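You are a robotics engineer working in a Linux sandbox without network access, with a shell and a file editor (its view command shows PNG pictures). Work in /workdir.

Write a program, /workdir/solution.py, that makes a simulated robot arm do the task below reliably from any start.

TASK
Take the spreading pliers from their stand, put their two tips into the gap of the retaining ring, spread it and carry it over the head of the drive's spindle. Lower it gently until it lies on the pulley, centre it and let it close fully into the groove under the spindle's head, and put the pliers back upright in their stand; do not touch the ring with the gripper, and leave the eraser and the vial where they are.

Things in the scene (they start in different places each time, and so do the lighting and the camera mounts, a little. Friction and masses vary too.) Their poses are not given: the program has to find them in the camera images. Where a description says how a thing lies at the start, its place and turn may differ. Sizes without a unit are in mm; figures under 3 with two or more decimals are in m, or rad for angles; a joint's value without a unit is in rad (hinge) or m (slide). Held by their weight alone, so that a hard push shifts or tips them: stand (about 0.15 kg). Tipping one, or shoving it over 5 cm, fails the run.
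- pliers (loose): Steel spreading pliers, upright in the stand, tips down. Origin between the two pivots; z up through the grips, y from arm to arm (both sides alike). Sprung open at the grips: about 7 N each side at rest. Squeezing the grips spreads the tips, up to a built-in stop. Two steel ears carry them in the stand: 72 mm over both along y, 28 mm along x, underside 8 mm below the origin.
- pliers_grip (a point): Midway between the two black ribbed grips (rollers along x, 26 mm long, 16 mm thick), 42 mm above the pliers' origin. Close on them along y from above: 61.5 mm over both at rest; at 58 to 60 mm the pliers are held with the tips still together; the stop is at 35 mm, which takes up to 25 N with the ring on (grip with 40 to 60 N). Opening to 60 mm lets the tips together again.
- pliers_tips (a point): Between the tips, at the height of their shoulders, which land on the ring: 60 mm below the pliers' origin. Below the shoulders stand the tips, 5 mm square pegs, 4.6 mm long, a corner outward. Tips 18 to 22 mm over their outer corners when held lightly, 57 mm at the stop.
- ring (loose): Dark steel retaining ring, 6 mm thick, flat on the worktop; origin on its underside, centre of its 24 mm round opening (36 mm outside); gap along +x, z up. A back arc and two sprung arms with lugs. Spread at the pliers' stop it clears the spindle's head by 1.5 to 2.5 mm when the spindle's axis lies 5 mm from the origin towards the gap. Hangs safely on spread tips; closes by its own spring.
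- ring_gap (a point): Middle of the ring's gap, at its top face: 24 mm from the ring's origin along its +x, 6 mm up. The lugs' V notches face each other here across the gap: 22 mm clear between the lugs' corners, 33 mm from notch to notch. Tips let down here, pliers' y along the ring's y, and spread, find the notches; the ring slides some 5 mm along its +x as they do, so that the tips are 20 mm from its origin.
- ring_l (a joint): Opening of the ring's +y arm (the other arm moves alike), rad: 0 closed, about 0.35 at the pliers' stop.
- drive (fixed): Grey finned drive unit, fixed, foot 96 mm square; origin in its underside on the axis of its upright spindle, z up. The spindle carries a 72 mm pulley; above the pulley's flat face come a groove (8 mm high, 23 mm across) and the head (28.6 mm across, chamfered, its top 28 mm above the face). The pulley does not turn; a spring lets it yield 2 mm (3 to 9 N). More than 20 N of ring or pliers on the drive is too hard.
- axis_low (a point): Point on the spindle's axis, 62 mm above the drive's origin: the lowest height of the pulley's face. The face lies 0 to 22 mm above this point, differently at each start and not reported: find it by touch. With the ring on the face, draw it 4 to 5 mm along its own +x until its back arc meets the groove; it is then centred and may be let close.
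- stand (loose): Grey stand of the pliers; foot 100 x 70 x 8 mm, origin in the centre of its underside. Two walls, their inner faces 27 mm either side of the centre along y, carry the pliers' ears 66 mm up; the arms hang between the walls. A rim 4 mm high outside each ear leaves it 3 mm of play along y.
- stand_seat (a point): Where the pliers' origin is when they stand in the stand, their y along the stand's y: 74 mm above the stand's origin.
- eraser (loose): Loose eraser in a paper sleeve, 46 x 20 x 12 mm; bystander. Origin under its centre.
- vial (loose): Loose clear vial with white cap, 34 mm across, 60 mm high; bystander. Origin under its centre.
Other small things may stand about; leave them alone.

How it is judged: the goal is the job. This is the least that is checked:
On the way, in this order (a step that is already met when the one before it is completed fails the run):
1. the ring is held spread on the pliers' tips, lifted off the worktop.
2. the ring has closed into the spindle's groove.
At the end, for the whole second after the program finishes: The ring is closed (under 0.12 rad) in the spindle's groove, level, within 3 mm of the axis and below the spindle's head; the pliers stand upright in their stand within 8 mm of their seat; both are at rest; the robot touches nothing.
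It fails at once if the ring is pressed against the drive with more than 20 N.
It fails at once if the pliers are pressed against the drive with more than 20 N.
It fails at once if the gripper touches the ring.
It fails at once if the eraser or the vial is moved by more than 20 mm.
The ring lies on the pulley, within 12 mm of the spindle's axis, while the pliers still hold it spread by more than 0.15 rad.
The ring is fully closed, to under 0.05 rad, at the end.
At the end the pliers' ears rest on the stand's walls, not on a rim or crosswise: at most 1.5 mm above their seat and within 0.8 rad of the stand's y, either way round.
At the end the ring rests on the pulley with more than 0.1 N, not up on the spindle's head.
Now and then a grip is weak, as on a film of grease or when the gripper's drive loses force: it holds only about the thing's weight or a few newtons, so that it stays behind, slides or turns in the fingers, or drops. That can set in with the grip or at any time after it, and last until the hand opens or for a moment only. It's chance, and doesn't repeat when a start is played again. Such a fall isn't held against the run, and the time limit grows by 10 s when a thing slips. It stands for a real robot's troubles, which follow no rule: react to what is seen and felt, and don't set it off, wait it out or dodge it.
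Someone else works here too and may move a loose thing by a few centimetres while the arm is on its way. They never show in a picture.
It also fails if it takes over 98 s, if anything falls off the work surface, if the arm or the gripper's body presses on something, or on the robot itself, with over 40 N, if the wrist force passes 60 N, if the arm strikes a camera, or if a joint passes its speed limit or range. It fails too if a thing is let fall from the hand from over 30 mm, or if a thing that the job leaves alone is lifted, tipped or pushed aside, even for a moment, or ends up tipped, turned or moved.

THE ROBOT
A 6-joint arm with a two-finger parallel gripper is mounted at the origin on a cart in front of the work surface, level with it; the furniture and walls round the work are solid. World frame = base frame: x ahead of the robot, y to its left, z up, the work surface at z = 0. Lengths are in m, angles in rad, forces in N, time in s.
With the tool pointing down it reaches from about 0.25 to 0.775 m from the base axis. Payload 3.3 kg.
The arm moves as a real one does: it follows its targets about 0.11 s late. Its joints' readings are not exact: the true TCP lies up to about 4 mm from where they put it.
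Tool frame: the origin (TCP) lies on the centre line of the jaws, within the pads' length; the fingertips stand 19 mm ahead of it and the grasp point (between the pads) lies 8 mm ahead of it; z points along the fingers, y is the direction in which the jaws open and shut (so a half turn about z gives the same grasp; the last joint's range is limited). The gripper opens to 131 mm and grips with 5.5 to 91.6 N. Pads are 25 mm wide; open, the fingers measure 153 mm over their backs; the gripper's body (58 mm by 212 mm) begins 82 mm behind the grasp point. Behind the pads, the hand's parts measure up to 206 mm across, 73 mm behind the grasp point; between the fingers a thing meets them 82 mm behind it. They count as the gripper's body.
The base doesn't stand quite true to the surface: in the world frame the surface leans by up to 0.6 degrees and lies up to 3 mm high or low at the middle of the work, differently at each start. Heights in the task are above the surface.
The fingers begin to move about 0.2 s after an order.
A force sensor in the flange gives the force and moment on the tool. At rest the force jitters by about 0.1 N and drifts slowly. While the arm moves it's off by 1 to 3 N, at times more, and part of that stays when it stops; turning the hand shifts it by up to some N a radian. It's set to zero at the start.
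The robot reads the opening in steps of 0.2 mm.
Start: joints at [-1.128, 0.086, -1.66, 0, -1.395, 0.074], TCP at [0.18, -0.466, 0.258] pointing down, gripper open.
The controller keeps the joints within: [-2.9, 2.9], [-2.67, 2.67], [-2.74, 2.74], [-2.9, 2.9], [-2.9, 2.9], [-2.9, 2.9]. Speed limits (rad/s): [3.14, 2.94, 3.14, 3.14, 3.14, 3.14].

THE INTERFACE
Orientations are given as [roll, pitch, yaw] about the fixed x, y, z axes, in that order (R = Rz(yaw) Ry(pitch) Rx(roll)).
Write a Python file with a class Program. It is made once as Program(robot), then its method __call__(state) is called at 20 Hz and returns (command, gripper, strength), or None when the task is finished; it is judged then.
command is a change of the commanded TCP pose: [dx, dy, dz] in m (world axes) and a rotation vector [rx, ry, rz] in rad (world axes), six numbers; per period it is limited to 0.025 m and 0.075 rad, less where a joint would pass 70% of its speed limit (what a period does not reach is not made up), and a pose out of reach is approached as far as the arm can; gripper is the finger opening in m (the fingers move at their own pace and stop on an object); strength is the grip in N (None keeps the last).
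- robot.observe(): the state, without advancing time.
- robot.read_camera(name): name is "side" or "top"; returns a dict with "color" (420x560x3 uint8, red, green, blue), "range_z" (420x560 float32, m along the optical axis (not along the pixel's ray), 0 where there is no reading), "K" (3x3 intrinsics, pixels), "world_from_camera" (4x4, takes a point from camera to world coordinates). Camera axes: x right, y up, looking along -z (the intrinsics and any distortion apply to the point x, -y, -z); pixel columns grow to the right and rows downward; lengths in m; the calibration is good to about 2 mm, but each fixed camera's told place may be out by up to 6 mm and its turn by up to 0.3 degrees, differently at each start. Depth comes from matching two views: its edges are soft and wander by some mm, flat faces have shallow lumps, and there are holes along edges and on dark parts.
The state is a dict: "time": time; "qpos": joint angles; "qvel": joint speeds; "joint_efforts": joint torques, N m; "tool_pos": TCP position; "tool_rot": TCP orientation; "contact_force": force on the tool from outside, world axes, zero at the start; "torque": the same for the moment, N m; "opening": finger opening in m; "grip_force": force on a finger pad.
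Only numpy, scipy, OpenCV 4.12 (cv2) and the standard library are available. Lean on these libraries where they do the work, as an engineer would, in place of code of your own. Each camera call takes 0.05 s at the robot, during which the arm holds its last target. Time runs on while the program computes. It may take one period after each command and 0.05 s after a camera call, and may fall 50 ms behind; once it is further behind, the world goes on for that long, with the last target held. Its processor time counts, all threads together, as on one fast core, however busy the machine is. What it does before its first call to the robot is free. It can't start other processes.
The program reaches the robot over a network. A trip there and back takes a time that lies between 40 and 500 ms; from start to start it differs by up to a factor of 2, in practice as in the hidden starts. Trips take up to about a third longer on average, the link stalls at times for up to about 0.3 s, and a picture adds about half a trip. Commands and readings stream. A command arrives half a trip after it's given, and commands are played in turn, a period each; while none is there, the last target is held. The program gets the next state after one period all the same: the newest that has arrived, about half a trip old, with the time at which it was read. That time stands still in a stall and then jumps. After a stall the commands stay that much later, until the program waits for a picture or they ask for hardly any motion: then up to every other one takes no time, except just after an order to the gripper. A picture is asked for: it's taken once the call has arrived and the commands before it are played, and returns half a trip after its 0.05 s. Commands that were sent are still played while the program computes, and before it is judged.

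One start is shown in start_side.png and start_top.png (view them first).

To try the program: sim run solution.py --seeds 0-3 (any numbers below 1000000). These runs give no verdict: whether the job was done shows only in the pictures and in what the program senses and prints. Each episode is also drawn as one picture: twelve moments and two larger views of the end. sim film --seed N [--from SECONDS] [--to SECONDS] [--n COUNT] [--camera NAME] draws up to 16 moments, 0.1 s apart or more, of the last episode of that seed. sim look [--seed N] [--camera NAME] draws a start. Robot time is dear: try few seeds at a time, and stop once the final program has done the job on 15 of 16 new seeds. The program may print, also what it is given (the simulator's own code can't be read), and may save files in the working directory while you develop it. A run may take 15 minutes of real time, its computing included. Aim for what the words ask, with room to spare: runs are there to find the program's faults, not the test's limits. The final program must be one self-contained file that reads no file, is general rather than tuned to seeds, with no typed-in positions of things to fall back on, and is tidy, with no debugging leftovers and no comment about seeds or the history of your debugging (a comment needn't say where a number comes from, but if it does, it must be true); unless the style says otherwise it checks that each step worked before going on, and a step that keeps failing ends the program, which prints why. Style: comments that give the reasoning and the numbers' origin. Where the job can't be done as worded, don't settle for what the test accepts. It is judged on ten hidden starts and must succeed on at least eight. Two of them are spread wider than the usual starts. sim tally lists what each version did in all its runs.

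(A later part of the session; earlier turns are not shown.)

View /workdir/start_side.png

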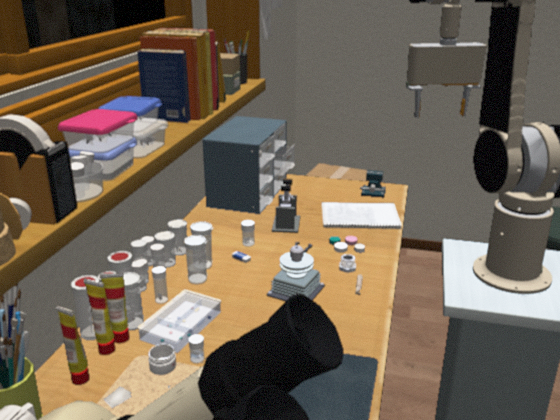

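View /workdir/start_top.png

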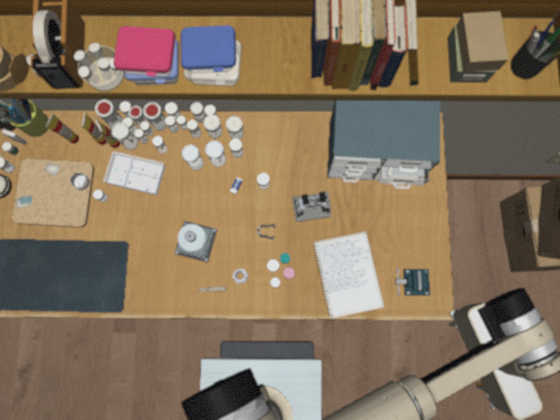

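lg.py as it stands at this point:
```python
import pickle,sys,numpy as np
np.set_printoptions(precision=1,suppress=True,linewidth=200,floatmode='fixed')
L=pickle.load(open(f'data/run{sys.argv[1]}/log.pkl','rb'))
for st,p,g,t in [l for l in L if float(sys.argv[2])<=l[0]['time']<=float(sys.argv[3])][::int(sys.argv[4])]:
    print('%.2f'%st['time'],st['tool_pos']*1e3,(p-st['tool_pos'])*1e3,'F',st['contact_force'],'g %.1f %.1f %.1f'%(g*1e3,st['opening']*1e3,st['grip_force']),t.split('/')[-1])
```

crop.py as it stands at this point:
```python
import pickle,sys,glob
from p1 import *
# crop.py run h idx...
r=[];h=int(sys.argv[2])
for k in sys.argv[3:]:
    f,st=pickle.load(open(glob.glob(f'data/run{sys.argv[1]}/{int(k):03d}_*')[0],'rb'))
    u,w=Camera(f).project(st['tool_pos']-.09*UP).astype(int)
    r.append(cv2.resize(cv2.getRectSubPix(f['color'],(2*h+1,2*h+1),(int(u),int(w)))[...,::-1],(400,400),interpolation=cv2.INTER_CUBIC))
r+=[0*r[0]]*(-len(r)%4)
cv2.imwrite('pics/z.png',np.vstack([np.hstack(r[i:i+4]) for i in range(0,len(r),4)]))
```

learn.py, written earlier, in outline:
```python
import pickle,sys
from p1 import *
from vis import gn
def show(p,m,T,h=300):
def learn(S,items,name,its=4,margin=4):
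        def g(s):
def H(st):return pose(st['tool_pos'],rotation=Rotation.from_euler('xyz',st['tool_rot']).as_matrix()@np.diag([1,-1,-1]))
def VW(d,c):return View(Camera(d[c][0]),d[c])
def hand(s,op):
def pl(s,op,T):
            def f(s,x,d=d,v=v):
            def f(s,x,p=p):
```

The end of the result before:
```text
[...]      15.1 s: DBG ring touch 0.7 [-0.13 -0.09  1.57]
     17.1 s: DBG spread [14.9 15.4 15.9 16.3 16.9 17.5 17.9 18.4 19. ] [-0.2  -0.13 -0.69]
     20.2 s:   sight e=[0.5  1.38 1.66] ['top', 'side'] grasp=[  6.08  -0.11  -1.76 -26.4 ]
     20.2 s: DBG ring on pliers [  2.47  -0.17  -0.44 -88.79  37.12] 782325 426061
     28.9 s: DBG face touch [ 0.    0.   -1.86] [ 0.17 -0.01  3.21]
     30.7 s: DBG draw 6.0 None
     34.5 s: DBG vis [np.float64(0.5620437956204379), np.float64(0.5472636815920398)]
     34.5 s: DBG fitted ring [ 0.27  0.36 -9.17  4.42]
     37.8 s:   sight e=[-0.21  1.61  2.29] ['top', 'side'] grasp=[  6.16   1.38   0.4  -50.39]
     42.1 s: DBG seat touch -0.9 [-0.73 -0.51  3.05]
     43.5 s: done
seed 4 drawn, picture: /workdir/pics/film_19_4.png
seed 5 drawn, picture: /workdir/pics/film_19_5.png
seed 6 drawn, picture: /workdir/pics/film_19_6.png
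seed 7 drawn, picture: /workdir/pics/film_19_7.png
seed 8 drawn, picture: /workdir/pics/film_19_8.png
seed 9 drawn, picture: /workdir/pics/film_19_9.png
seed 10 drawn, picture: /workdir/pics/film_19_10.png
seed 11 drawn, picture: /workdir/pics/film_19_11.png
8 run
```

```bash
cd /workdir; python3 lg.py 24742 29.6 35 2; echo;  python3 lg.py 27106 29.2 34 3; python3 - <<'E'
import pickle,numpy as np,glob
for f in glob.glob('data/run*/log.pkl'):
    L=pickle.load(open(f,'rb'));z=np.array([l[0]['contact_force'][2] for l in L]);i=z.argmax();print(f,z[i],L[i][0]['time'],L[i][3])
E
python3 crop.py 24742 30 8 9 10 11; cp pics/z.png pics/z1.png;  python3 crop.py 24383 35 6 7 8 9; python3 -c "
import cv2,numpy as np
cv2.imwrite('pics/z.png',np.vstack([cv2.imread(f'pics/{n}.png') for n in('z1','z')]))"
```

View /workdir/pics/z.png

```text
29.61 [545.3 189.7 173.0] [-0.0  0.2 -1.9] F [-1.4 -4.4 -2.0] g 28.0 32.4 50.0 touch
29.71 [545.3 189.7 172.2] [-0.0  0.2 -1.9] F [-1.4 -4.3 -1.9] g 28.0 32.4 50.0 touch
29.81 [545.3 189.7 171.6] [-0.1  0.2 -1.9] F [-1.8 -4.2 -2.0] g 28.0 32.4 50.0 touch
29.91 [545.3 189.7 170.9] [-0.1  0.2 -1.9] F [-1.5 -4.4 -1.7] g 28.0 32.4 50.0 touch
30.01 [545.3 189.7 170.2] [-0.1  0.2 -1.9] F [-1.2 -4.3 -0.8] g 28.0 32.4 49.9 touch
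30.11 [545.4 189.8 169.8] [-0.2  0.1 -2.2] F [-1.5 -4.1  1.1] g 28.0 32.4 49.9 touch
30.21 [545.5 189.8 169.3] [-0.3  0.1  0.3] F [-1.2 -4.4  2.4] g 28.0 32.4 49.9 touch
30.30 [545.6 189.8 168.7] [-0.4  0.1  0.8] F [-1.0 -4.7  5.9] g 28.0 32.4 49.9 wait
30.41 [545.6 189.8 168.7] [-0.4  0.1  0.9] F [-1.4 -4.4  5.9] g 28.0 32.4 49.9 wait
30.51 [545.6 189.8 168.7] [-0.4  0.1  0.9] F [-1.3 -4.3  6.0] g 28.0 32.4 49.9 wait
30.61 [545.6 189.8 168.7] [-0.3  0.3  0.8] F [-1.2 -4.5  5.9] g 28.0 32.4 49.9 touch
30.71 [545.6 189.8 168.7] [0.0 0.5 0.8] F [-1.2 -4.5  5.9] g 28.0 32.4 49.9 touch
30.81 [545.6 189.8 168.7] [0.4 0.8 0.9] F [-1.1 -4.3  6.0] g 28.0 32.4 49.9 touch
30.91 [545.6 189.8 168.7] [0.7 1.1 0.9] F [-1.1 -4.6  6.1] g 28.0 32.4 49.9 touch
30.99 [545.6 189.8 168.6] [1.0 1.3 0.9] F [-1.2 -4.6  8.0] g 28.0 32.4 49.9 touch
31.09 [545.9 189.8 168.6] [1.0 1.5 0.9] F [-1.7 -4.3  8.7] g 28.0 32.4 49.9 touch
31.21 [546.3 190.2 168.6] [0.9 1.4 1.0] F [-2.1 -5.2  9.2] g 28.0 32.4 49.9 touch
31.32 [546.6 190.5 168.6] [0.9 1.4 1.0] F [-2.7 -5.6  9.7] g 28.0 32.4 49.9 touch
31.41 [547.0 190.7 168.5] [0.8 1.4 1.0] F [-3.1 -5.5  9.6] g 28.0 32.4 49.9 touch
31.51 [547.2 190.9 168.5] [0.9 1.5 1.0] F [-3.4 -5.9  9.6] g 28.0 32.4 49.9 touch
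31.61 [547.4 191.0 168.5] [1.0 1.6 1.0] F [-3.4 -5.9  9.9] g 28.0 32.4 49.9 touch
31.71 [547.7 191.2 168.5] [0.9 1.5 1.1] F [-3.6 -6.1  9.7] g 28.0 32.4 49.9 touch
31.81 [547.9 191.4 168.5] [1.0 1.6 1.1] F [-3.8 -6.4  9.7] g 28.0 32.4 49.9 touch
31.91 [548.1 191.6 168.4] [0.9 1.6 1.1] F [-3.8 -6.6 10.2] g 28.0 32.4 49.9 touch
32.01 [548.3 191.7 168.4] [0.9 1.6 1.1] F [-3.9 -6.9 10.3] g 28.0 32.4 49.9 touch
32.11 [548.4 191.9 168.4] [1.0 1.7 1.1] F [-4.2 -6.8  9.9] g 28.0 32.4 49.9 touch
32.21 [548.6 192.0 168.4] [-0.6  0.3  1.1] F [-4.3 -6.8 10.0] g 32.0 32.2 49.9 fit_ring
32.29 [548.8 192.1 168.4] [-0.7  0.3  1.2] F [-4.2 -7.0 10.0] g 33.5 32.2 49.9 fit_ring
32.41 [548.7 192.0 168.4] [-0.7  0.3  1.2] F [-4.2 -6.9 10.1] g 35.0 32.2 49.9 fit_ring
32.49 [548.8 192.1 168.4] [-0.5  0.4  1.1] F [-3.3 -6.8  9.0] g 36.5 32.4 43.0 fit_ring
32.61 [548.8 192.1 168.4] [-0.4  0.6  1.2] F [-1.6 -5.9  5.6] g 38.0 33.5 14.4 fit_ring
32.71 [548.8 192.1 168.4] [-0.2  0.7  1.2] F [-1.8 -4.9  5.3] g 39.5 34.9 12.4 fit_ring
32.80 [548.8 192.1 168.4] [0.1 0.9 1.2] F [-1.9 -4.0  5.0] g 41.0 36.2 10.9 fit_ring
32.89 [548.8 192.1 168.4] [0.2 1.1 1.2] F [-1.8 -4.3  7.1] g 42.5 37.5 9.1 fit_ring
33.01 [548.8 192.1 168.4] [0.4 1.2 1.1] F [-1.1 -4.4  8.0] g 44.0 39.3 7.9 fit_ring
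33.12 [548.8 192.1 168.4] [0.6 1.4 1.1] F [-1.3 -4.1  8.8] g 45.5 40.8 7.2 fit_ring
33.21 [548.9 192.2 168.5] [0.7 1.5 1.1] F [-1.2 -4.4  6.4] g 47.0 42.2 8.1 fit_ring
33.29 [549.0 192.4 168.5] [0.8 1.5 1.0] F [-1.3 -4.2  7.5] g 48.5 43.5 7.3 fit_ring
33.40 [549.3 192.7 168.5] [0.7 1.4 1.0] F [-1.2 -4.7  7.1] g 50.0 45.1 7.0 fit_ring
33.49 [549.6 192.8 168.5] [0.6 1.4 1.0] F [-0.6 -5.2  6.8] g 51.5 46.4 6.8 fit_ring
33.60 [549.9 192.9 168.5] [0.4 1.4 1.1] F [-0.3 -5.3  6.5] g 53.0 48.2 6.9 fit_ring
33.71 [550.1 193.0 168.4] [0.2 1.3 1.2] F [-0.8 -5.3  6.1] g 54.5 49.7 5.4 fit_ring
33.81 [550.2 193.2 168.3] [0.1 1.1 1.3] F [-0.8 -5.1  5.5] g 56.0 51.1 3.8 fit_ring
33.91 [550.1 193.2 168.1] [0.2 1.1 1.4] F [-0.3 -5.6  3.5] g 57.5 52.6 2.7 fit_ring
33.94 [550.2 193.2 168.1] [0.1 1.1 1.4] F [-0.7 -5.1  1.8] g 59.0 53.1 1.3 fit_ring
34.11 [550.2 193.5 168.5] [0.1 0.8 1.0] F [-0.3 -4.5 -1.7] g 59.0 55.7 6.7 wait
34.21 [550.2 193.6 168.8] [0.1 0.7 0.7] F [-0.3 -4.4 -2.0] g 59.0 57.3 6.7 wait
34.31 [550.3 193.7 169.1] [0.0 0.6 0.4] F [-0.5 -4.1 -2.0] g 59.0 57.5 6.8 wait
34.41 [550.4 193.8 169.4] [-0.1  0.5  0.6] F [-0.3 -4.4 -1.9] g 59.0 58.8 6.5 move
34.51 [550.4 193.8 169.5] [-0.1  0.5  2.6] F [-0.4 -4.1 -1.9] g 59.0 59.1 6.5 move
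34.59 [550.4 193.8 169.5] [-0.1  0.5  6.0] F [-0.4 -4.5 -2.1] g 59.0 59.1 6.6 move
34.70 [550.3 193.9 169.7] [0.0 0.4 9.2] F [-0.4 -4.1 -2.1] g 59.0 59.1 6.6 move
34.81 [549.9 193.9 170.8] [ 0.4  0.4 10.3] F [-0.3 -4.3 -2.5] g 59.0 59.1 6.7 move
34.91 [549.8 194.0 172.8] [ 0.5  0.3 10.6] F [-0.5 -3.9 -2.3] g 59.0 59.1 6.9 move

29.28 [588.9 194.8 180.4] [-0.3  0.2 -2.9] F [ 1.7 -2.5  1.5] g 28.0 32.2 50.0 touch
29.43 [589.0 194.8 179.5] [-0.3  0.2  0.5] F [ 2.1 -2.7  3.9] g 28.0 32.2 50.0 wait
29.59 [589.1 194.9 178.7] [-0.4  0.1  1.3] F [ 1.9 -3.0  6.0] g 28.0 32.2 49.9 wait
29.74 [589.1 194.9 178.7] [-0.4  0.1  1.4] F [ 2.1 -2.9  5.9] g 28.0 32.2 49.9 wait
29.89 [589.1 194.9 178.7] [0.0 0.5 1.4] F [ 1.9 -2.9  6.0] g 28.0 32.2 49.9 touch
30.02 [589.1 194.9 178.7] [0.5 0.9 1.3] F [ 1.9 -3.0  6.0] g 28.0 32.2 49.9 touch
30.18 [589.0 195.0 178.6] [1.0 1.1 1.4] F [ 2.5 -3.7  6.9] g 28.0 32.2 49.9 touch
30.33 [589.5 195.4 178.6] [1.0 1.1 1.4] F [ 1.5 -4.2  7.4] g 28.0 32.2 50.0 touch
30.49 [590.0 195.8 178.6] [1.0 1.1 1.5] F [ 1.3 -4.7  7.6] g 28.0 32.2 49.9 touch
30.64 [590.3 196.1 178.5] [1.1 1.2 1.5] F [ 0.9 -5.1  7.7] g 28.0 32.2 49.9 touch
30.78 [590.7 196.3 178.5] [1.2 1.3 1.5] F [ 0.9 -5.4  7.8] g 28.0 32.2 49.9 touch
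30.93 [591.1 196.6 178.5] [1.1 1.3 1.6] F [ 0.6 -5.6  7.9] g 28.0 32.2 49.9 touch
31.07 [591.4 196.9 178.4] [1.2 1.4 1.6] F [ 0.3 -5.6  8.2] g 28.0 32.2 49.9 touch
31.24 [591.7 197.1 178.4] [1.1 1.3 1.6] F [ 0.3 -6.3  8.0] g 28.0 32.2 49.9 touch
31.39 [592.0 197.4 178.4] [1.2 1.4 1.6] F [ 0.7 -5.8  7.6] g 28.0 32.2 49.9 touch
31.53 [592.4 197.6 178.4] [1.1 1.3 1.7] F [ 0.2 -6.5  7.5] g 28.0 32.2 49.9 touch
31.68 [592.6 197.8 178.3] [-0.4  0.2  1.7] F [ 0.3 -6.3  7.5] g 32.0 32.2 49.9 fit_ring
31.84 [592.7 197.9 178.3] [-0.5  0.1  1.7] F [ 0.3 -6.6  7.7] g 34.2 32.2 49.9 fit_ring
31.98 [592.7 197.9 178.3] [-0.3  0.3  1.7] F [ 0.0 -6.6  7.8] g 36.5 32.2 49.9 fit_ring
32.13 [592.7 197.9 178.3] [0.0 0.4 1.7] F [ 1.4 -3.6  5.6] g 38.8 34.0 14.7 fit_ring
32.29 [592.7 198.0 178.3] [0.3 0.7 1.7] F [ 1.4 -2.3  5.8] g 41.0 36.2 12.0 fit_ring
32.44 [592.6 198.3 178.3] [0.7 0.6 1.7] F [ 1.1 -2.2  7.1] g 43.3 38.4 9.9 fit_ring
32.59 [592.6 198.5 178.4] [1.1 0.7 1.7] F [ 1.4 -1.9  8.2] g 45.5 40.6 8.4 fit_ring
32.68 [592.7 198.6 178.5] [1.2 0.8 1.5] F [ 1.4 -2.1  5.7] g 47.8 42.0 9.4 fit_ring
32.89 [593.3 198.8 178.6] [1.0 0.9 1.5] F [ 2.7 -3.8  6.4] g 50.0 45.1 8.2 fit_ring
33.04 [593.5 198.9 178.5] [1.1 1.0 1.5] F [ 2.4 -3.8  5.9] g 52.3 46.4 8.0 fit_ring
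33.18 [593.9 199.0 178.5] [0.7 0.8 1.6] F [ 2.2 -4.0  5.5] g 54.5 48.0 8.0 fit_ring
33.33 [594.2 199.2 178.4] [0.3 0.6 1.6] F [ 1.9 -3.3  5.2] g 56.8 50.0 5.4 fit_ring
33.49 [594.3 199.5 178.5] [0.2 0.4 1.6] F [ 2.2 -2.9  0.9] g 59.0 52.4 7.0 fit_ring
33.62 [594.2 199.5 178.9] [0.3 0.3 1.2] F [ 2.7 -3.0 -0.7] g 59.0 54.2 6.3 wait
33.77 [594.3 199.6 179.4] [0.2 0.2 0.7] F [ 2.3 -2.9 -1.9] g 59.0 56.6 6.7 wait
33.94 [594.4 199.7 179.7] [0.1 0.1 0.7] F [ 2.4 -2.5 -1.8] g 59.0 58.8 6.8 move
data/run25379/log.pkl 22.77421160715362 24.0333 pick_ring/spread_ring
data/run24383/log.pkl 10.722101453419391 7.25 take_pliers/shift/move
data/run26545/log.pkl 22.290189138071693 16.725 pick_ring/spread_ring
data/run26589/log.pkl 20.17550071810854 17.0917 pick_ring/spread_ring
data/run24742/log.pkl 24.420782914639982 17.0 pick_ring/spread_ring
data/run28217/log.pkl 10.835870218794579 7.4583 take_pliers/shift/move
data/run25245/log.pkl 14.579096395772847 23.6833 pick_ring/spread_ring
data/run27106/log.pkl 24.112160997465374 17.1417 pick_ring/spread_ring
```

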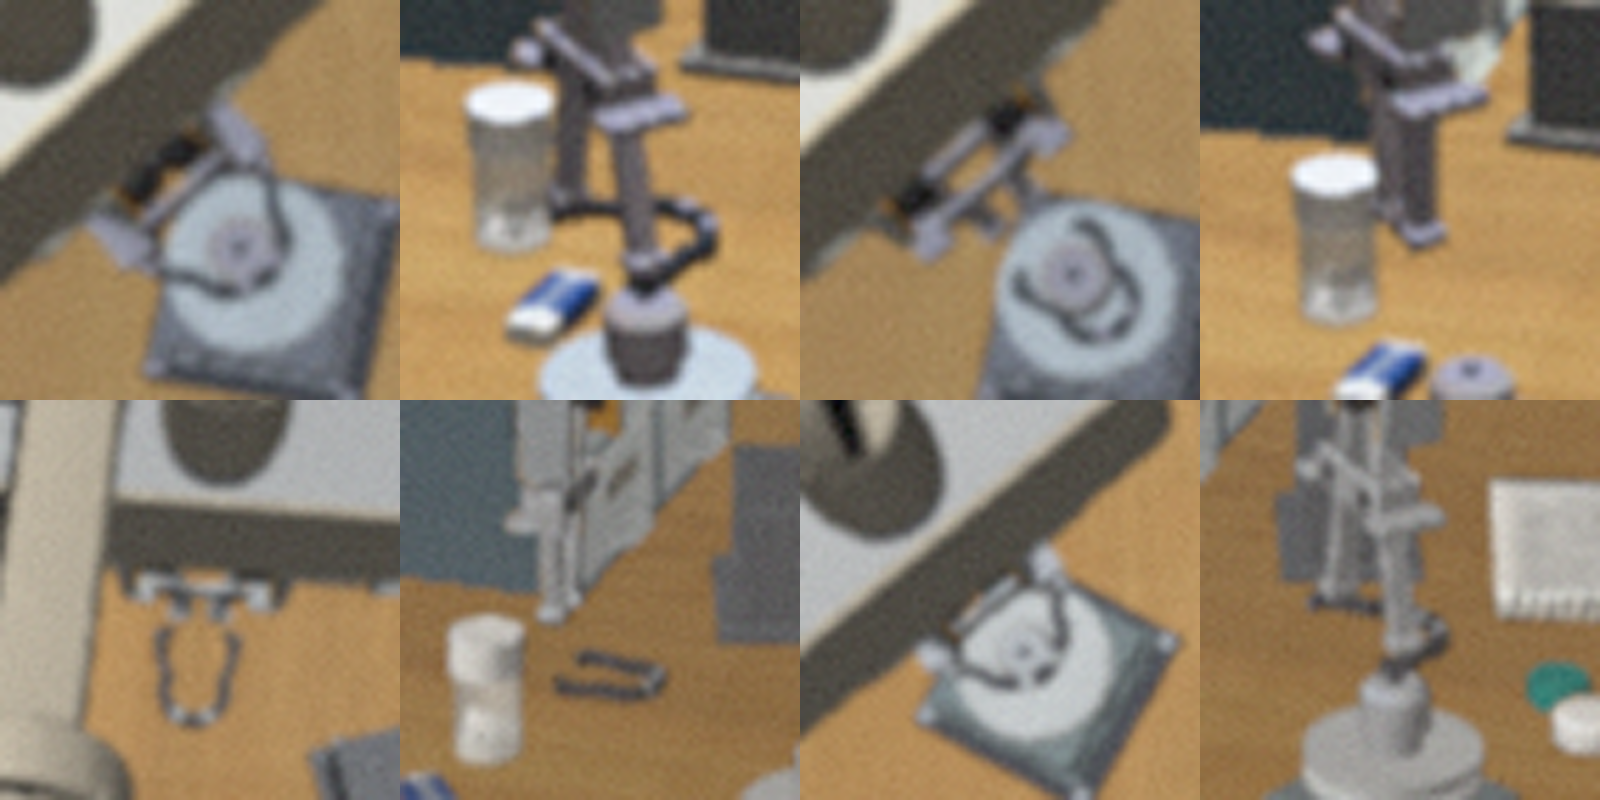

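```bash
cd /workdir; cat > t7.py <<'E'
from learn import *
import glob
def load(run,ks):
    return [pickle.load(open(glob.glob(f'data/run{run}/{k:03d}_*')[0],'rb')) for k in ks]
if __name__=='__main__':
  ims=[]
  for run in('24383','25379'):
    F=load(run,range(8));C={'top':Camera(F[0][0]),'side':Camera(F[2][0])}
    V={'top':View(C['top'],[F[0][0],F[1][0]]),'side':View(C['side'],[F[2][0],F[3][0]])};S=Scene(V)
    M=[S.find_stand(V,stand_model()+pliers_model(T=pose(SEAT_HEIGHT*UP))),S.find_ring(V),S.find_drive(V)];r=[]
    for m in M:print(m.position,round(m.yaw,3),round(m.height,4),{c:(S.cameras[c].project(m.position)-p).round(2) for c,p in m.pixels.items()})
    for m in M[:2]:
        for c in CAMERAS:r.append(show(Patch(V[c],m.model,m.pose),m.model,m.pose))
    V={'top':View(C['top'],[F[4][0]]),'side':View(C['side'],[F[5][0]])};st=F[5][1];m=body_model()+finger_model(st['opening'])
    e=np.zeros(3)
    for _ in range(3):
        e=S.find_hand(V,m,H(st),e);print(e,M[0].position-e,S.calibration.round(1))
        if _==0:r+=[show(p,m,pose(e)@H(st)) for p in S.patches(V,m,pose(e)@H(st),6)]
    ims.append(np.hstack(r))
  cv2.imwrite('pics/z.png',np.vstack(ims))
E
export OMP_NUM_THREADS=1 OPENBLAS_NUM_THREADS=1; python3 t7.py; python3 lg.py 24742 16.1 18.2 2
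```

View /workdir/pics/z.png

```text
[ 0.5508 -0.2024  0.0756] 0.291 0.074 {'top': array([0.3 , 1.27]), 'side': array([-1.36,  0.01])}
[ 0.6096 -0.0884  0.0028] -0.072 0.003 {'top': array([-0.34, -1.37]), 'side': array([1.32, 0.11])}
[0.4622 0.1309 0.0658] 1.093 0.0666 {'top': array([ 0., -0.])}
[0.0006 0.0022 0.0029] [ 0.5421 -0.2097  0.0707] [-0.3  1.7  0.4  0.3 -0.2 -3.2  2.3 -0.3 -1.4 -0.5  1.  -0.1  0.2 -0.7 -0.9]
[0.0006 0.0023 0.003 ] [ 0.5408 -0.2101  0.0704] [-0.3  2.   0.4 -0.3 -0.2 -3.1  2.6 -0.3 -1.4 -0.5  0.9 -1.   0.2 -0.6 -1. ]
[0.0007 0.0023 0.0027] [ 0.5405 -0.2101  0.0709] [-0.3  2.   0.5 -0.4 -0.3 -3.1  2.7 -0.3 -1.4 -0.5  0.9 -1.   0.2 -0.6 -0.9]
[ 0.5493 -0.0424  0.0729] 3.009 0.074 {'top': array([-0.,  0.]), 'side': array([-0.  , -0.01])}
[0.4941 0.101  0.0016] 1.694 0.003 {'top': array([-0., -0.])}
[0.479  0.2145 0.0772] 0.276 0.079 {'top': array([0., 0.])}
[0.0033 0.0032 0.0007] [ 0.5436 -0.0479  0.0718] [ 0.3 -0.7  0.3 -0.1  0.2 -0.4  0.2  1.  -0.   0.9 -0.2 -0.1 -0.4 -0.5 -0.7]
[0.0017 0.0018 0.0007] [ 0.5433 -0.0482  0.0717] [ 0.4 -0.8  0.4 -0.4 -0.  -0.1  0.4  1.  -0.2  1.  -0.5  0.  -0.5 -0.6 -0.7]
[0.0018 0.0019 0.0007] [ 0.5433 -0.0483  0.0717] [ 0.4 -0.8  0.4 -0.4 -0.  -0.1  0.4  1.  -0.2  1.  -0.5  0.  -0.5 -0.6 -0.7]
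16.10 [566.3 -69.7 105.8] [-0.0  0.2 -1.8] F [-1.8 -2.9 -1.2] g 59.0 59.3 7.1 touch
16.19 [566.3 -69.7 105.4] [-0.1  0.2 -1.8] F [-1.8 -2.9 -1.5] g 59.0 59.3 7.1 touch
16.30 [566.4 -69.7 105.0] [-0.2  0.2 -2.0] F [-1.8 -2.7  1.4] g 59.0 59.3 7.4 touch
16.40 [566.6 -69.8 104.8] [-0.4  0.3  2.2] F [-2.2 -2.5  3.7] g 59.0 59.3 7.6 spread_ring
16.48 [566.8 -69.8 104.7] [-0.5  0.2  2.4] F [-2.2 -2.3  6.7] g 57.0 59.3 7.9 spread_ring
16.58 [566.8 -69.8 104.6] [-0.6  0.3  2.4] F [-2.2 -2.4  6.5] g 55.0 59.3 8.0 spread_ring
16.70 [566.8 -69.8 104.6] [-0.6  0.3  2.4] F [-2.5 -2.4  6.5] g 53.0 59.3 8.0 spread_ring
16.79 [566.8 -69.8 104.6] [-0.6  0.3  2.4] F [-2.2 -2.3  7.7] g 51.0 58.8 11.6 spread_ring
16.91 [566.8 -69.8 104.7] [-0.6  0.3  2.3] F [-2.4 -3.6 16.0] g 49.0 57.1 19.5 spread_ring
17.00 [567.0 -70.0 104.9] [-0.7  0.5  2.1] F [-1.8 -4.6 24.4] g 47.0 55.3 19.1 spread_ring
17.09 [567.0 -70.0 104.9] [-0.8  0.5  2.1] F [-1.2 -4.7 17.8] g 45.0 53.5 15.2 spread_ring
17.20 [567.1 -70.3 105.0] [-0.9  0.8  2.0] F [-0.8 -8.2 21.4] g 43.0 51.3 21.7 spread_ring
17.30 [567.1 -70.4 105.0] [-0.9  0.9  2.0] F [-1.3 -2.5 15.3] g 41.0 49.3 14.4 spread_ring
17.40 [567.1 -70.5 105.1] [-0.9  1.0  1.9] F [-1.7 -4.9 19.6] g 39.0 47.3 22.0 spread_ring
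17.50 [567.1 -70.6 105.1] [-0.9  1.1  1.9] F [-1.1 -7.8 21.1] g 37.0 45.5 23.3 spread_ring
17.60 [567.1 -70.7 105.1] [-0.9  1.2  1.9] F [-1.0 -8.4 18.0] g 35.0 43.3 19.4 spread_ring
17.69 [567.1 -70.9 105.1] [-0.9  1.4  1.9] F [-1.1 -9.3 18.5] g 33.0 41.5 20.9 spread_ring
17.80 [567.1 -71.1 105.1] [-0.9  1.6  1.9] F [-0.9 -9.6 17.0] g 31.0 39.5 21.5 spread_ring
17.88 [567.1 -71.1 105.1] [-0.8  1.6  1.9] F [-0.9 -9.5 15.3] g 29.0 37.7 21.8 spread_ring
18.00 [567.0 -71.1 105.0] [-0.8  1.6  2.1] F [-1.8 -8.3  6.6] g 28.0 35.5 21.7 spread_ring
18.08 [566.9 -71.0 104.9] [-0.7  1.5  2.1] F [-1.2 -3.8 -0.3] g 28.0 33.7 19.3 spread_ring
18.19 [566.4 -70.6 104.8] [-0.1  1.1  2.2] F [-1.5 -2.7 -1.5] g 28.0 32.4 50.0 spread_ring
```

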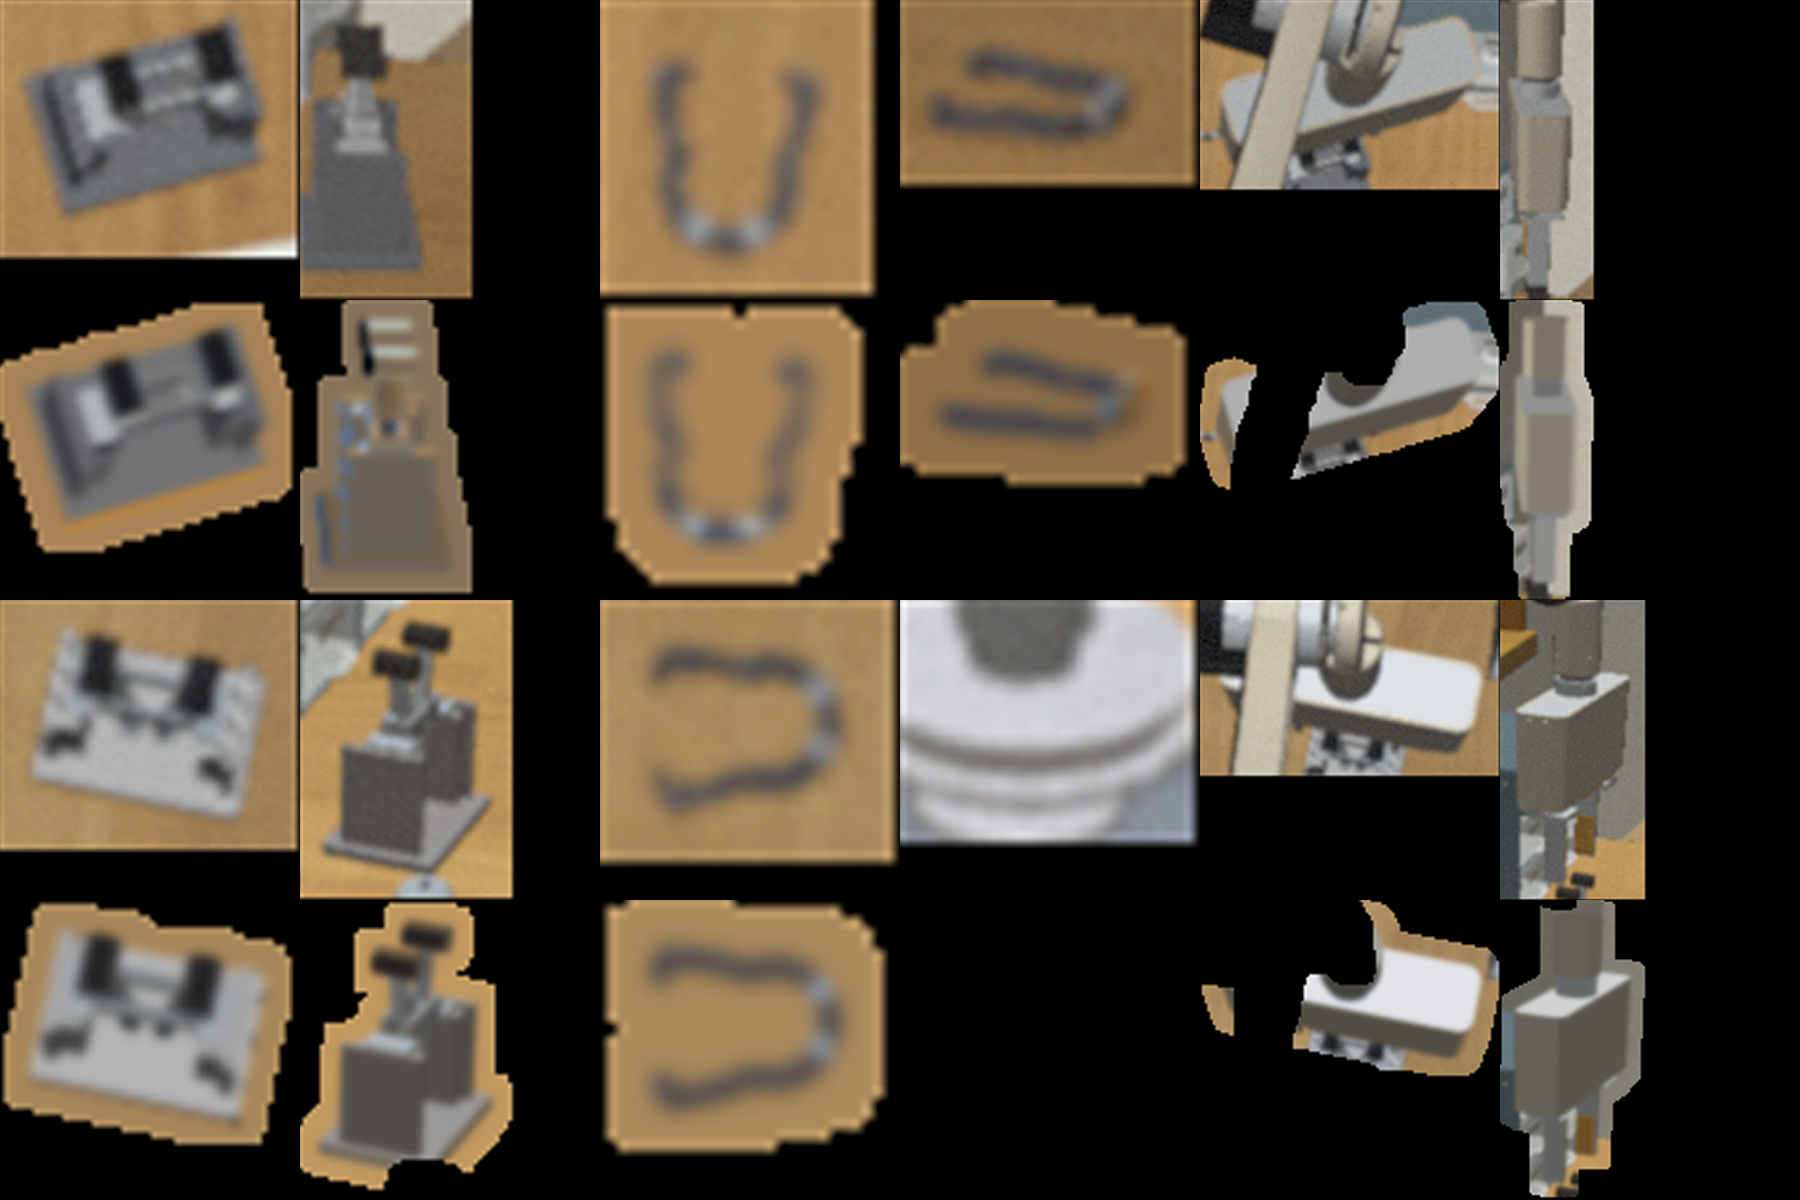

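```bash
cd /workdir; python3 - <<'E'
import pickle,numpy as np
np.set_printoptions(precision=1,suppress=True,linewidth=200,floatmode='fixed')
L=pickle.load(open('data/run24742/log.pkl','rb'))
for a,b,k in((14.3,19,3),(29.8,35,5)):
  S=[l for l in L if a<l[0]['time']<b][::k];q0=S[0][0]['qpos']
  for st,p,g,t in S:print('%.2f z %.1f lag %.1f F %.1f'%(st['time'],st['tool_pos'][2]*1e3,(p-st['tool_pos'])[2]*1e3,st['contact_force'][2]),(st['qpos']-q0)[[0,1,2,4]]*1e3,st['joint_efforts'][[0,1,2,4]],t.split('/')[-1])
E
```

```text
14.35 z 112.0 lag -0.2 F -1.6 [0.0 0.0 0.0 0.0] [  0.3 -21.8  12.4   1.9] wait
14.50 z 112.0 lag -0.2 F -1.6 [-0.0  0.0 -0.0  0.2] [ -1.2 -23.3  12.3   2.0] wait
14.64 z 111.9 lag -0.7 F -1.6 [ 0.0  0.0 -0.0  0.2] [ -2.7 -24.5  12.2   2.0] touch
14.79 z 112.0 lag -1.4 F -1.6 [ 0.0  0.0 -0.0  0.3] [ -4.3 -23.3  11.3   2.1] touch
14.95 z 111.6 lag -1.8 F -1.5 [-0.0  0.0 -0.8  2.2] [ -5.9 -19.4  12.0   2.0] touch
15.11 z 111.0 lag -2.0 F -1.4 [ 0.0  0.5 -1.6  3.7] [ -7.6 -18.2  11.8   2.0] touch
15.25 z 109.9 lag -1.7 F -1.3 [-0.2  1.9 -2.3  5.1] [ -7.4 -19.2  11.8   2.0] touch
15.40 z 109.0 lag -1.5 F -1.6 [-0.8  3.0 -2.9  6.5] [ -7.2 -19.2  11.9   1.9] touch
15.54 z 108.6 lag -1.8 F -1.4 [-1.1  3.5 -3.3  7.4] [ -7.3 -18.7  11.7   2.0] touch
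15.69 z 107.9 lag -1.9 F -1.3 [-1.1  4.3 -3.8  8.8] [ -7.3 -18.9  11.8   2.0] touch
15.85 z 107.1 lag -1.8 F -1.4 [-1.1  5.2 -4.5 10.4] [ -7.3 -19.0  11.8   1.9] touch
16.00 z 106.3 lag -1.8 F -1.3 [-1.1  6.1 -5.2 11.8] [ -7.3 -19.0  11.8   2.0] touch
16.15 z 105.6 lag -1.8 F -1.3 [-1.1  6.9 -5.8 13.3] [ -7.3 -19.0  11.8   2.0] touch
16.30 z 105.0 lag -2.0 F 1.4 [-1.1  7.6 -6.2 14.6] [ -7.2 -17.7  10.8   2.1] touch
16.45 z 104.7 lag 2.3 F 5.5 [-1.1  8.0 -6.3 15.9] [ -7.2 -15.4   9.3   2.2] spread_ring
16.58 z 104.6 lag 2.4 F 6.5 [-1.1  8.2 -6.4 16.4] [ -7.2 -26.9  12.8   0.5] spread_ring
16.75 z 104.6 lag 2.4 F 6.5 [-1.1  8.2 -6.4 16.5] [ -7.2 -31.9  15.3  -1.8] spread_ring
16.91 z 104.7 lag 2.3 F 16.0 [-1.1  8.1 -6.3 16.2] [ -6.8 -31.5  15.4  -1.7] spread_ring
17.05 z 104.9 lag 2.1 F 16.4 [-1.4  8.0 -5.8 16.2] [ -6.5 -31.3  14.4  -1.7] spread_ring
17.20 z 105.0 lag 2.0 F 21.4 [-1.8  8.0 -5.7 16.3] [ -4.6 -31.3  14.1  -1.7] spread_ring
17.35 z 105.1 lag 2.0 F 17.7 [-2.0  8.0 -5.6 16.2] [ -5.1 -31.3  14.1  -1.7] spread_ring
17.50 z 105.1 lag 1.9 F 21.1 [-2.0  8.0 -5.5 16.2] [ -5.1 -31.3  14.0  -1.7] spread_ring
17.66 z 105.1 lag 1.9 F 18.6 [-2.4  8.0 -5.6 16.3] [ -3.8 -31.3  14.1  -1.7] spread_ring
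17.80 z 105.1 lag 1.9 F 17.0 [-2.6  8.0 -5.6 16.3] [ -3.6 -31.3  14.1  -1.7] spread_ring
17.94 z 105.0 lag 2.0 F 13.3 [-2.7  8.1 -5.6 16.2] [ -3.5 -31.3  14.1  -1.7] spread_ring
18.08 z 104.9 lag 2.1 F -0.3 [-2.7  8.2 -5.8 16.2] [ -3.3 -32.2  14.2  -2.0] spread_ring
18.25 z 104.8 lag 4.2 F -2.1 [-2.6  8.2 -5.8 13.1] [ -0.8 -41.2  16.3  -2.0] move
18.40 z 104.9 lag 21.9 F -2.1 [-2.6  8.1 -5.8 11.3] [  1.4 -47.2  18.3  -2.1] move
18.55 z 108.5 lag 53.7 F -4.5 [-2.6  2.7 -4.6  0.7] [  3.6 -57.8  31.0  -2.4] move
18.70 z 130.0 lag 73.6 F -3.9 [ -2.6 -19.7  15.8 -40.7] [  5.0 -55.2  30.0  -2.7] move
18.85 z 167.7 lag 65.5 F -3.0 [  -2.6  -54.4   56.6 -113.6] [  5.0 -44.8  29.6  -2.4] move
29.81 z 171.6 lag -1.9 F -2.0 [0.0 0.0 0.0 0.0] [  6.0 -18.9  13.0   1.9] touch
30.06 z 170.0 lag -2.0 F 0.6 [ 0.0  1.3 -1.9  3.5] [  5.9 -17.9  12.1   2.0] touch
30.30 z 168.7 lag 0.8 F 5.9 [-0.0  2.3 -3.4  6.7] [  5.8 -16.4  10.9   2.0] wait
30.56 z 168.7 lag 0.8 F 5.9 [ 0.0  2.3 -3.4  6.8] [  5.8 -21.7  15.0  -0.1] wait
30.81 z 168.7 lag 0.9 F 6.0 [-0.0  2.3 -3.5  6.8] [  6.5 -17.8  17.3  -0.2] touch
31.06 z 168.6 lag 0.9 F 8.6 [ 0.0  2.8 -3.1  6.8] [  7.8 -12.4  21.4  -0.6] touch
31.32 z 168.6 lag 1.0 F 9.7 [ 0.6  5.0 -0.3  6.7] [  7.2 -12.8  21.7  -0.9] touch
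31.55 z 168.5 lag 1.0 F 9.8 [1.1 7.1 2.2 6.0] [  7.3 -13.0  22.0  -0.8] touch
31.81 z 168.5 lag 1.1 F 9.7 [1.6 9.4 5.1 4.8] [  7.4 -13.3  22.1  -0.6] touch
32.06 z 168.4 lag 1.1 F 10.2 [ 1.9 11.1  7.2  4.0] [  7.5 -13.6  22.2  -0.4] touch
32.29 z 168.4 lag 1.2 F 10.0 [ 2.1 12.2  8.5  3.9] [  5.8 -23.8  16.7  -0.3] fit_ring
32.56 z 168.4 lag 1.2 F 7.1 [ 2.1 12.2  8.5  4.0] [  5.5 -27.7  12.8   0.1] fit_ring
32.80 z 168.4 lag 1.2 F 5.0 [ 2.2 12.2  8.5  4.0] [  6.4 -21.9  16.4  -0.1] fit_ring
33.06 z 168.4 lag 1.1 F 8.6 [ 2.1 12.2  8.5  4.1] [  7.2 -15.8  20.4  -0.4] fit_ring
33.29 z 168.5 lag 1.0 F 7.5 [ 2.5 12.6  9.3  4.1] [  6.5 -13.7  21.6  -0.6] fit_ring
33.56 z 168.5 lag 1.0 F 6.6 [ 2.7 14.3 11.4  4.1] [  7.4 -14.2  21.6  -0.9] fit_ring
33.81 z 168.3 lag 1.3 F 5.5 [ 2.9 15.6 12.7  4.1] [  7.0 -15.4  22.0  -1.0] fit_ring
33.94 z 168.1 lag 1.4 F 1.8 [ 3.0 15.9 12.8  4.1] [  7.8 -16.5  24.4  -2.1] wait
34.31 z 169.1 lag 0.4 F -2.0 [ 3.7 17.1 16.5 -0.1] [  6.8 -19.2  25.3  -2.2] wait
34.56 z 169.5 lag 4.3 F -1.9 [ 3.7 17.1 17.4 -0.9] [  6.9 -19.2  25.3  -2.2] move
34.81 z 170.8 lag 10.3 F -2.5 [ 3.7 17.1 20.4 -6.3] [  6.7 -37.5  26.5  -2.3] move
```

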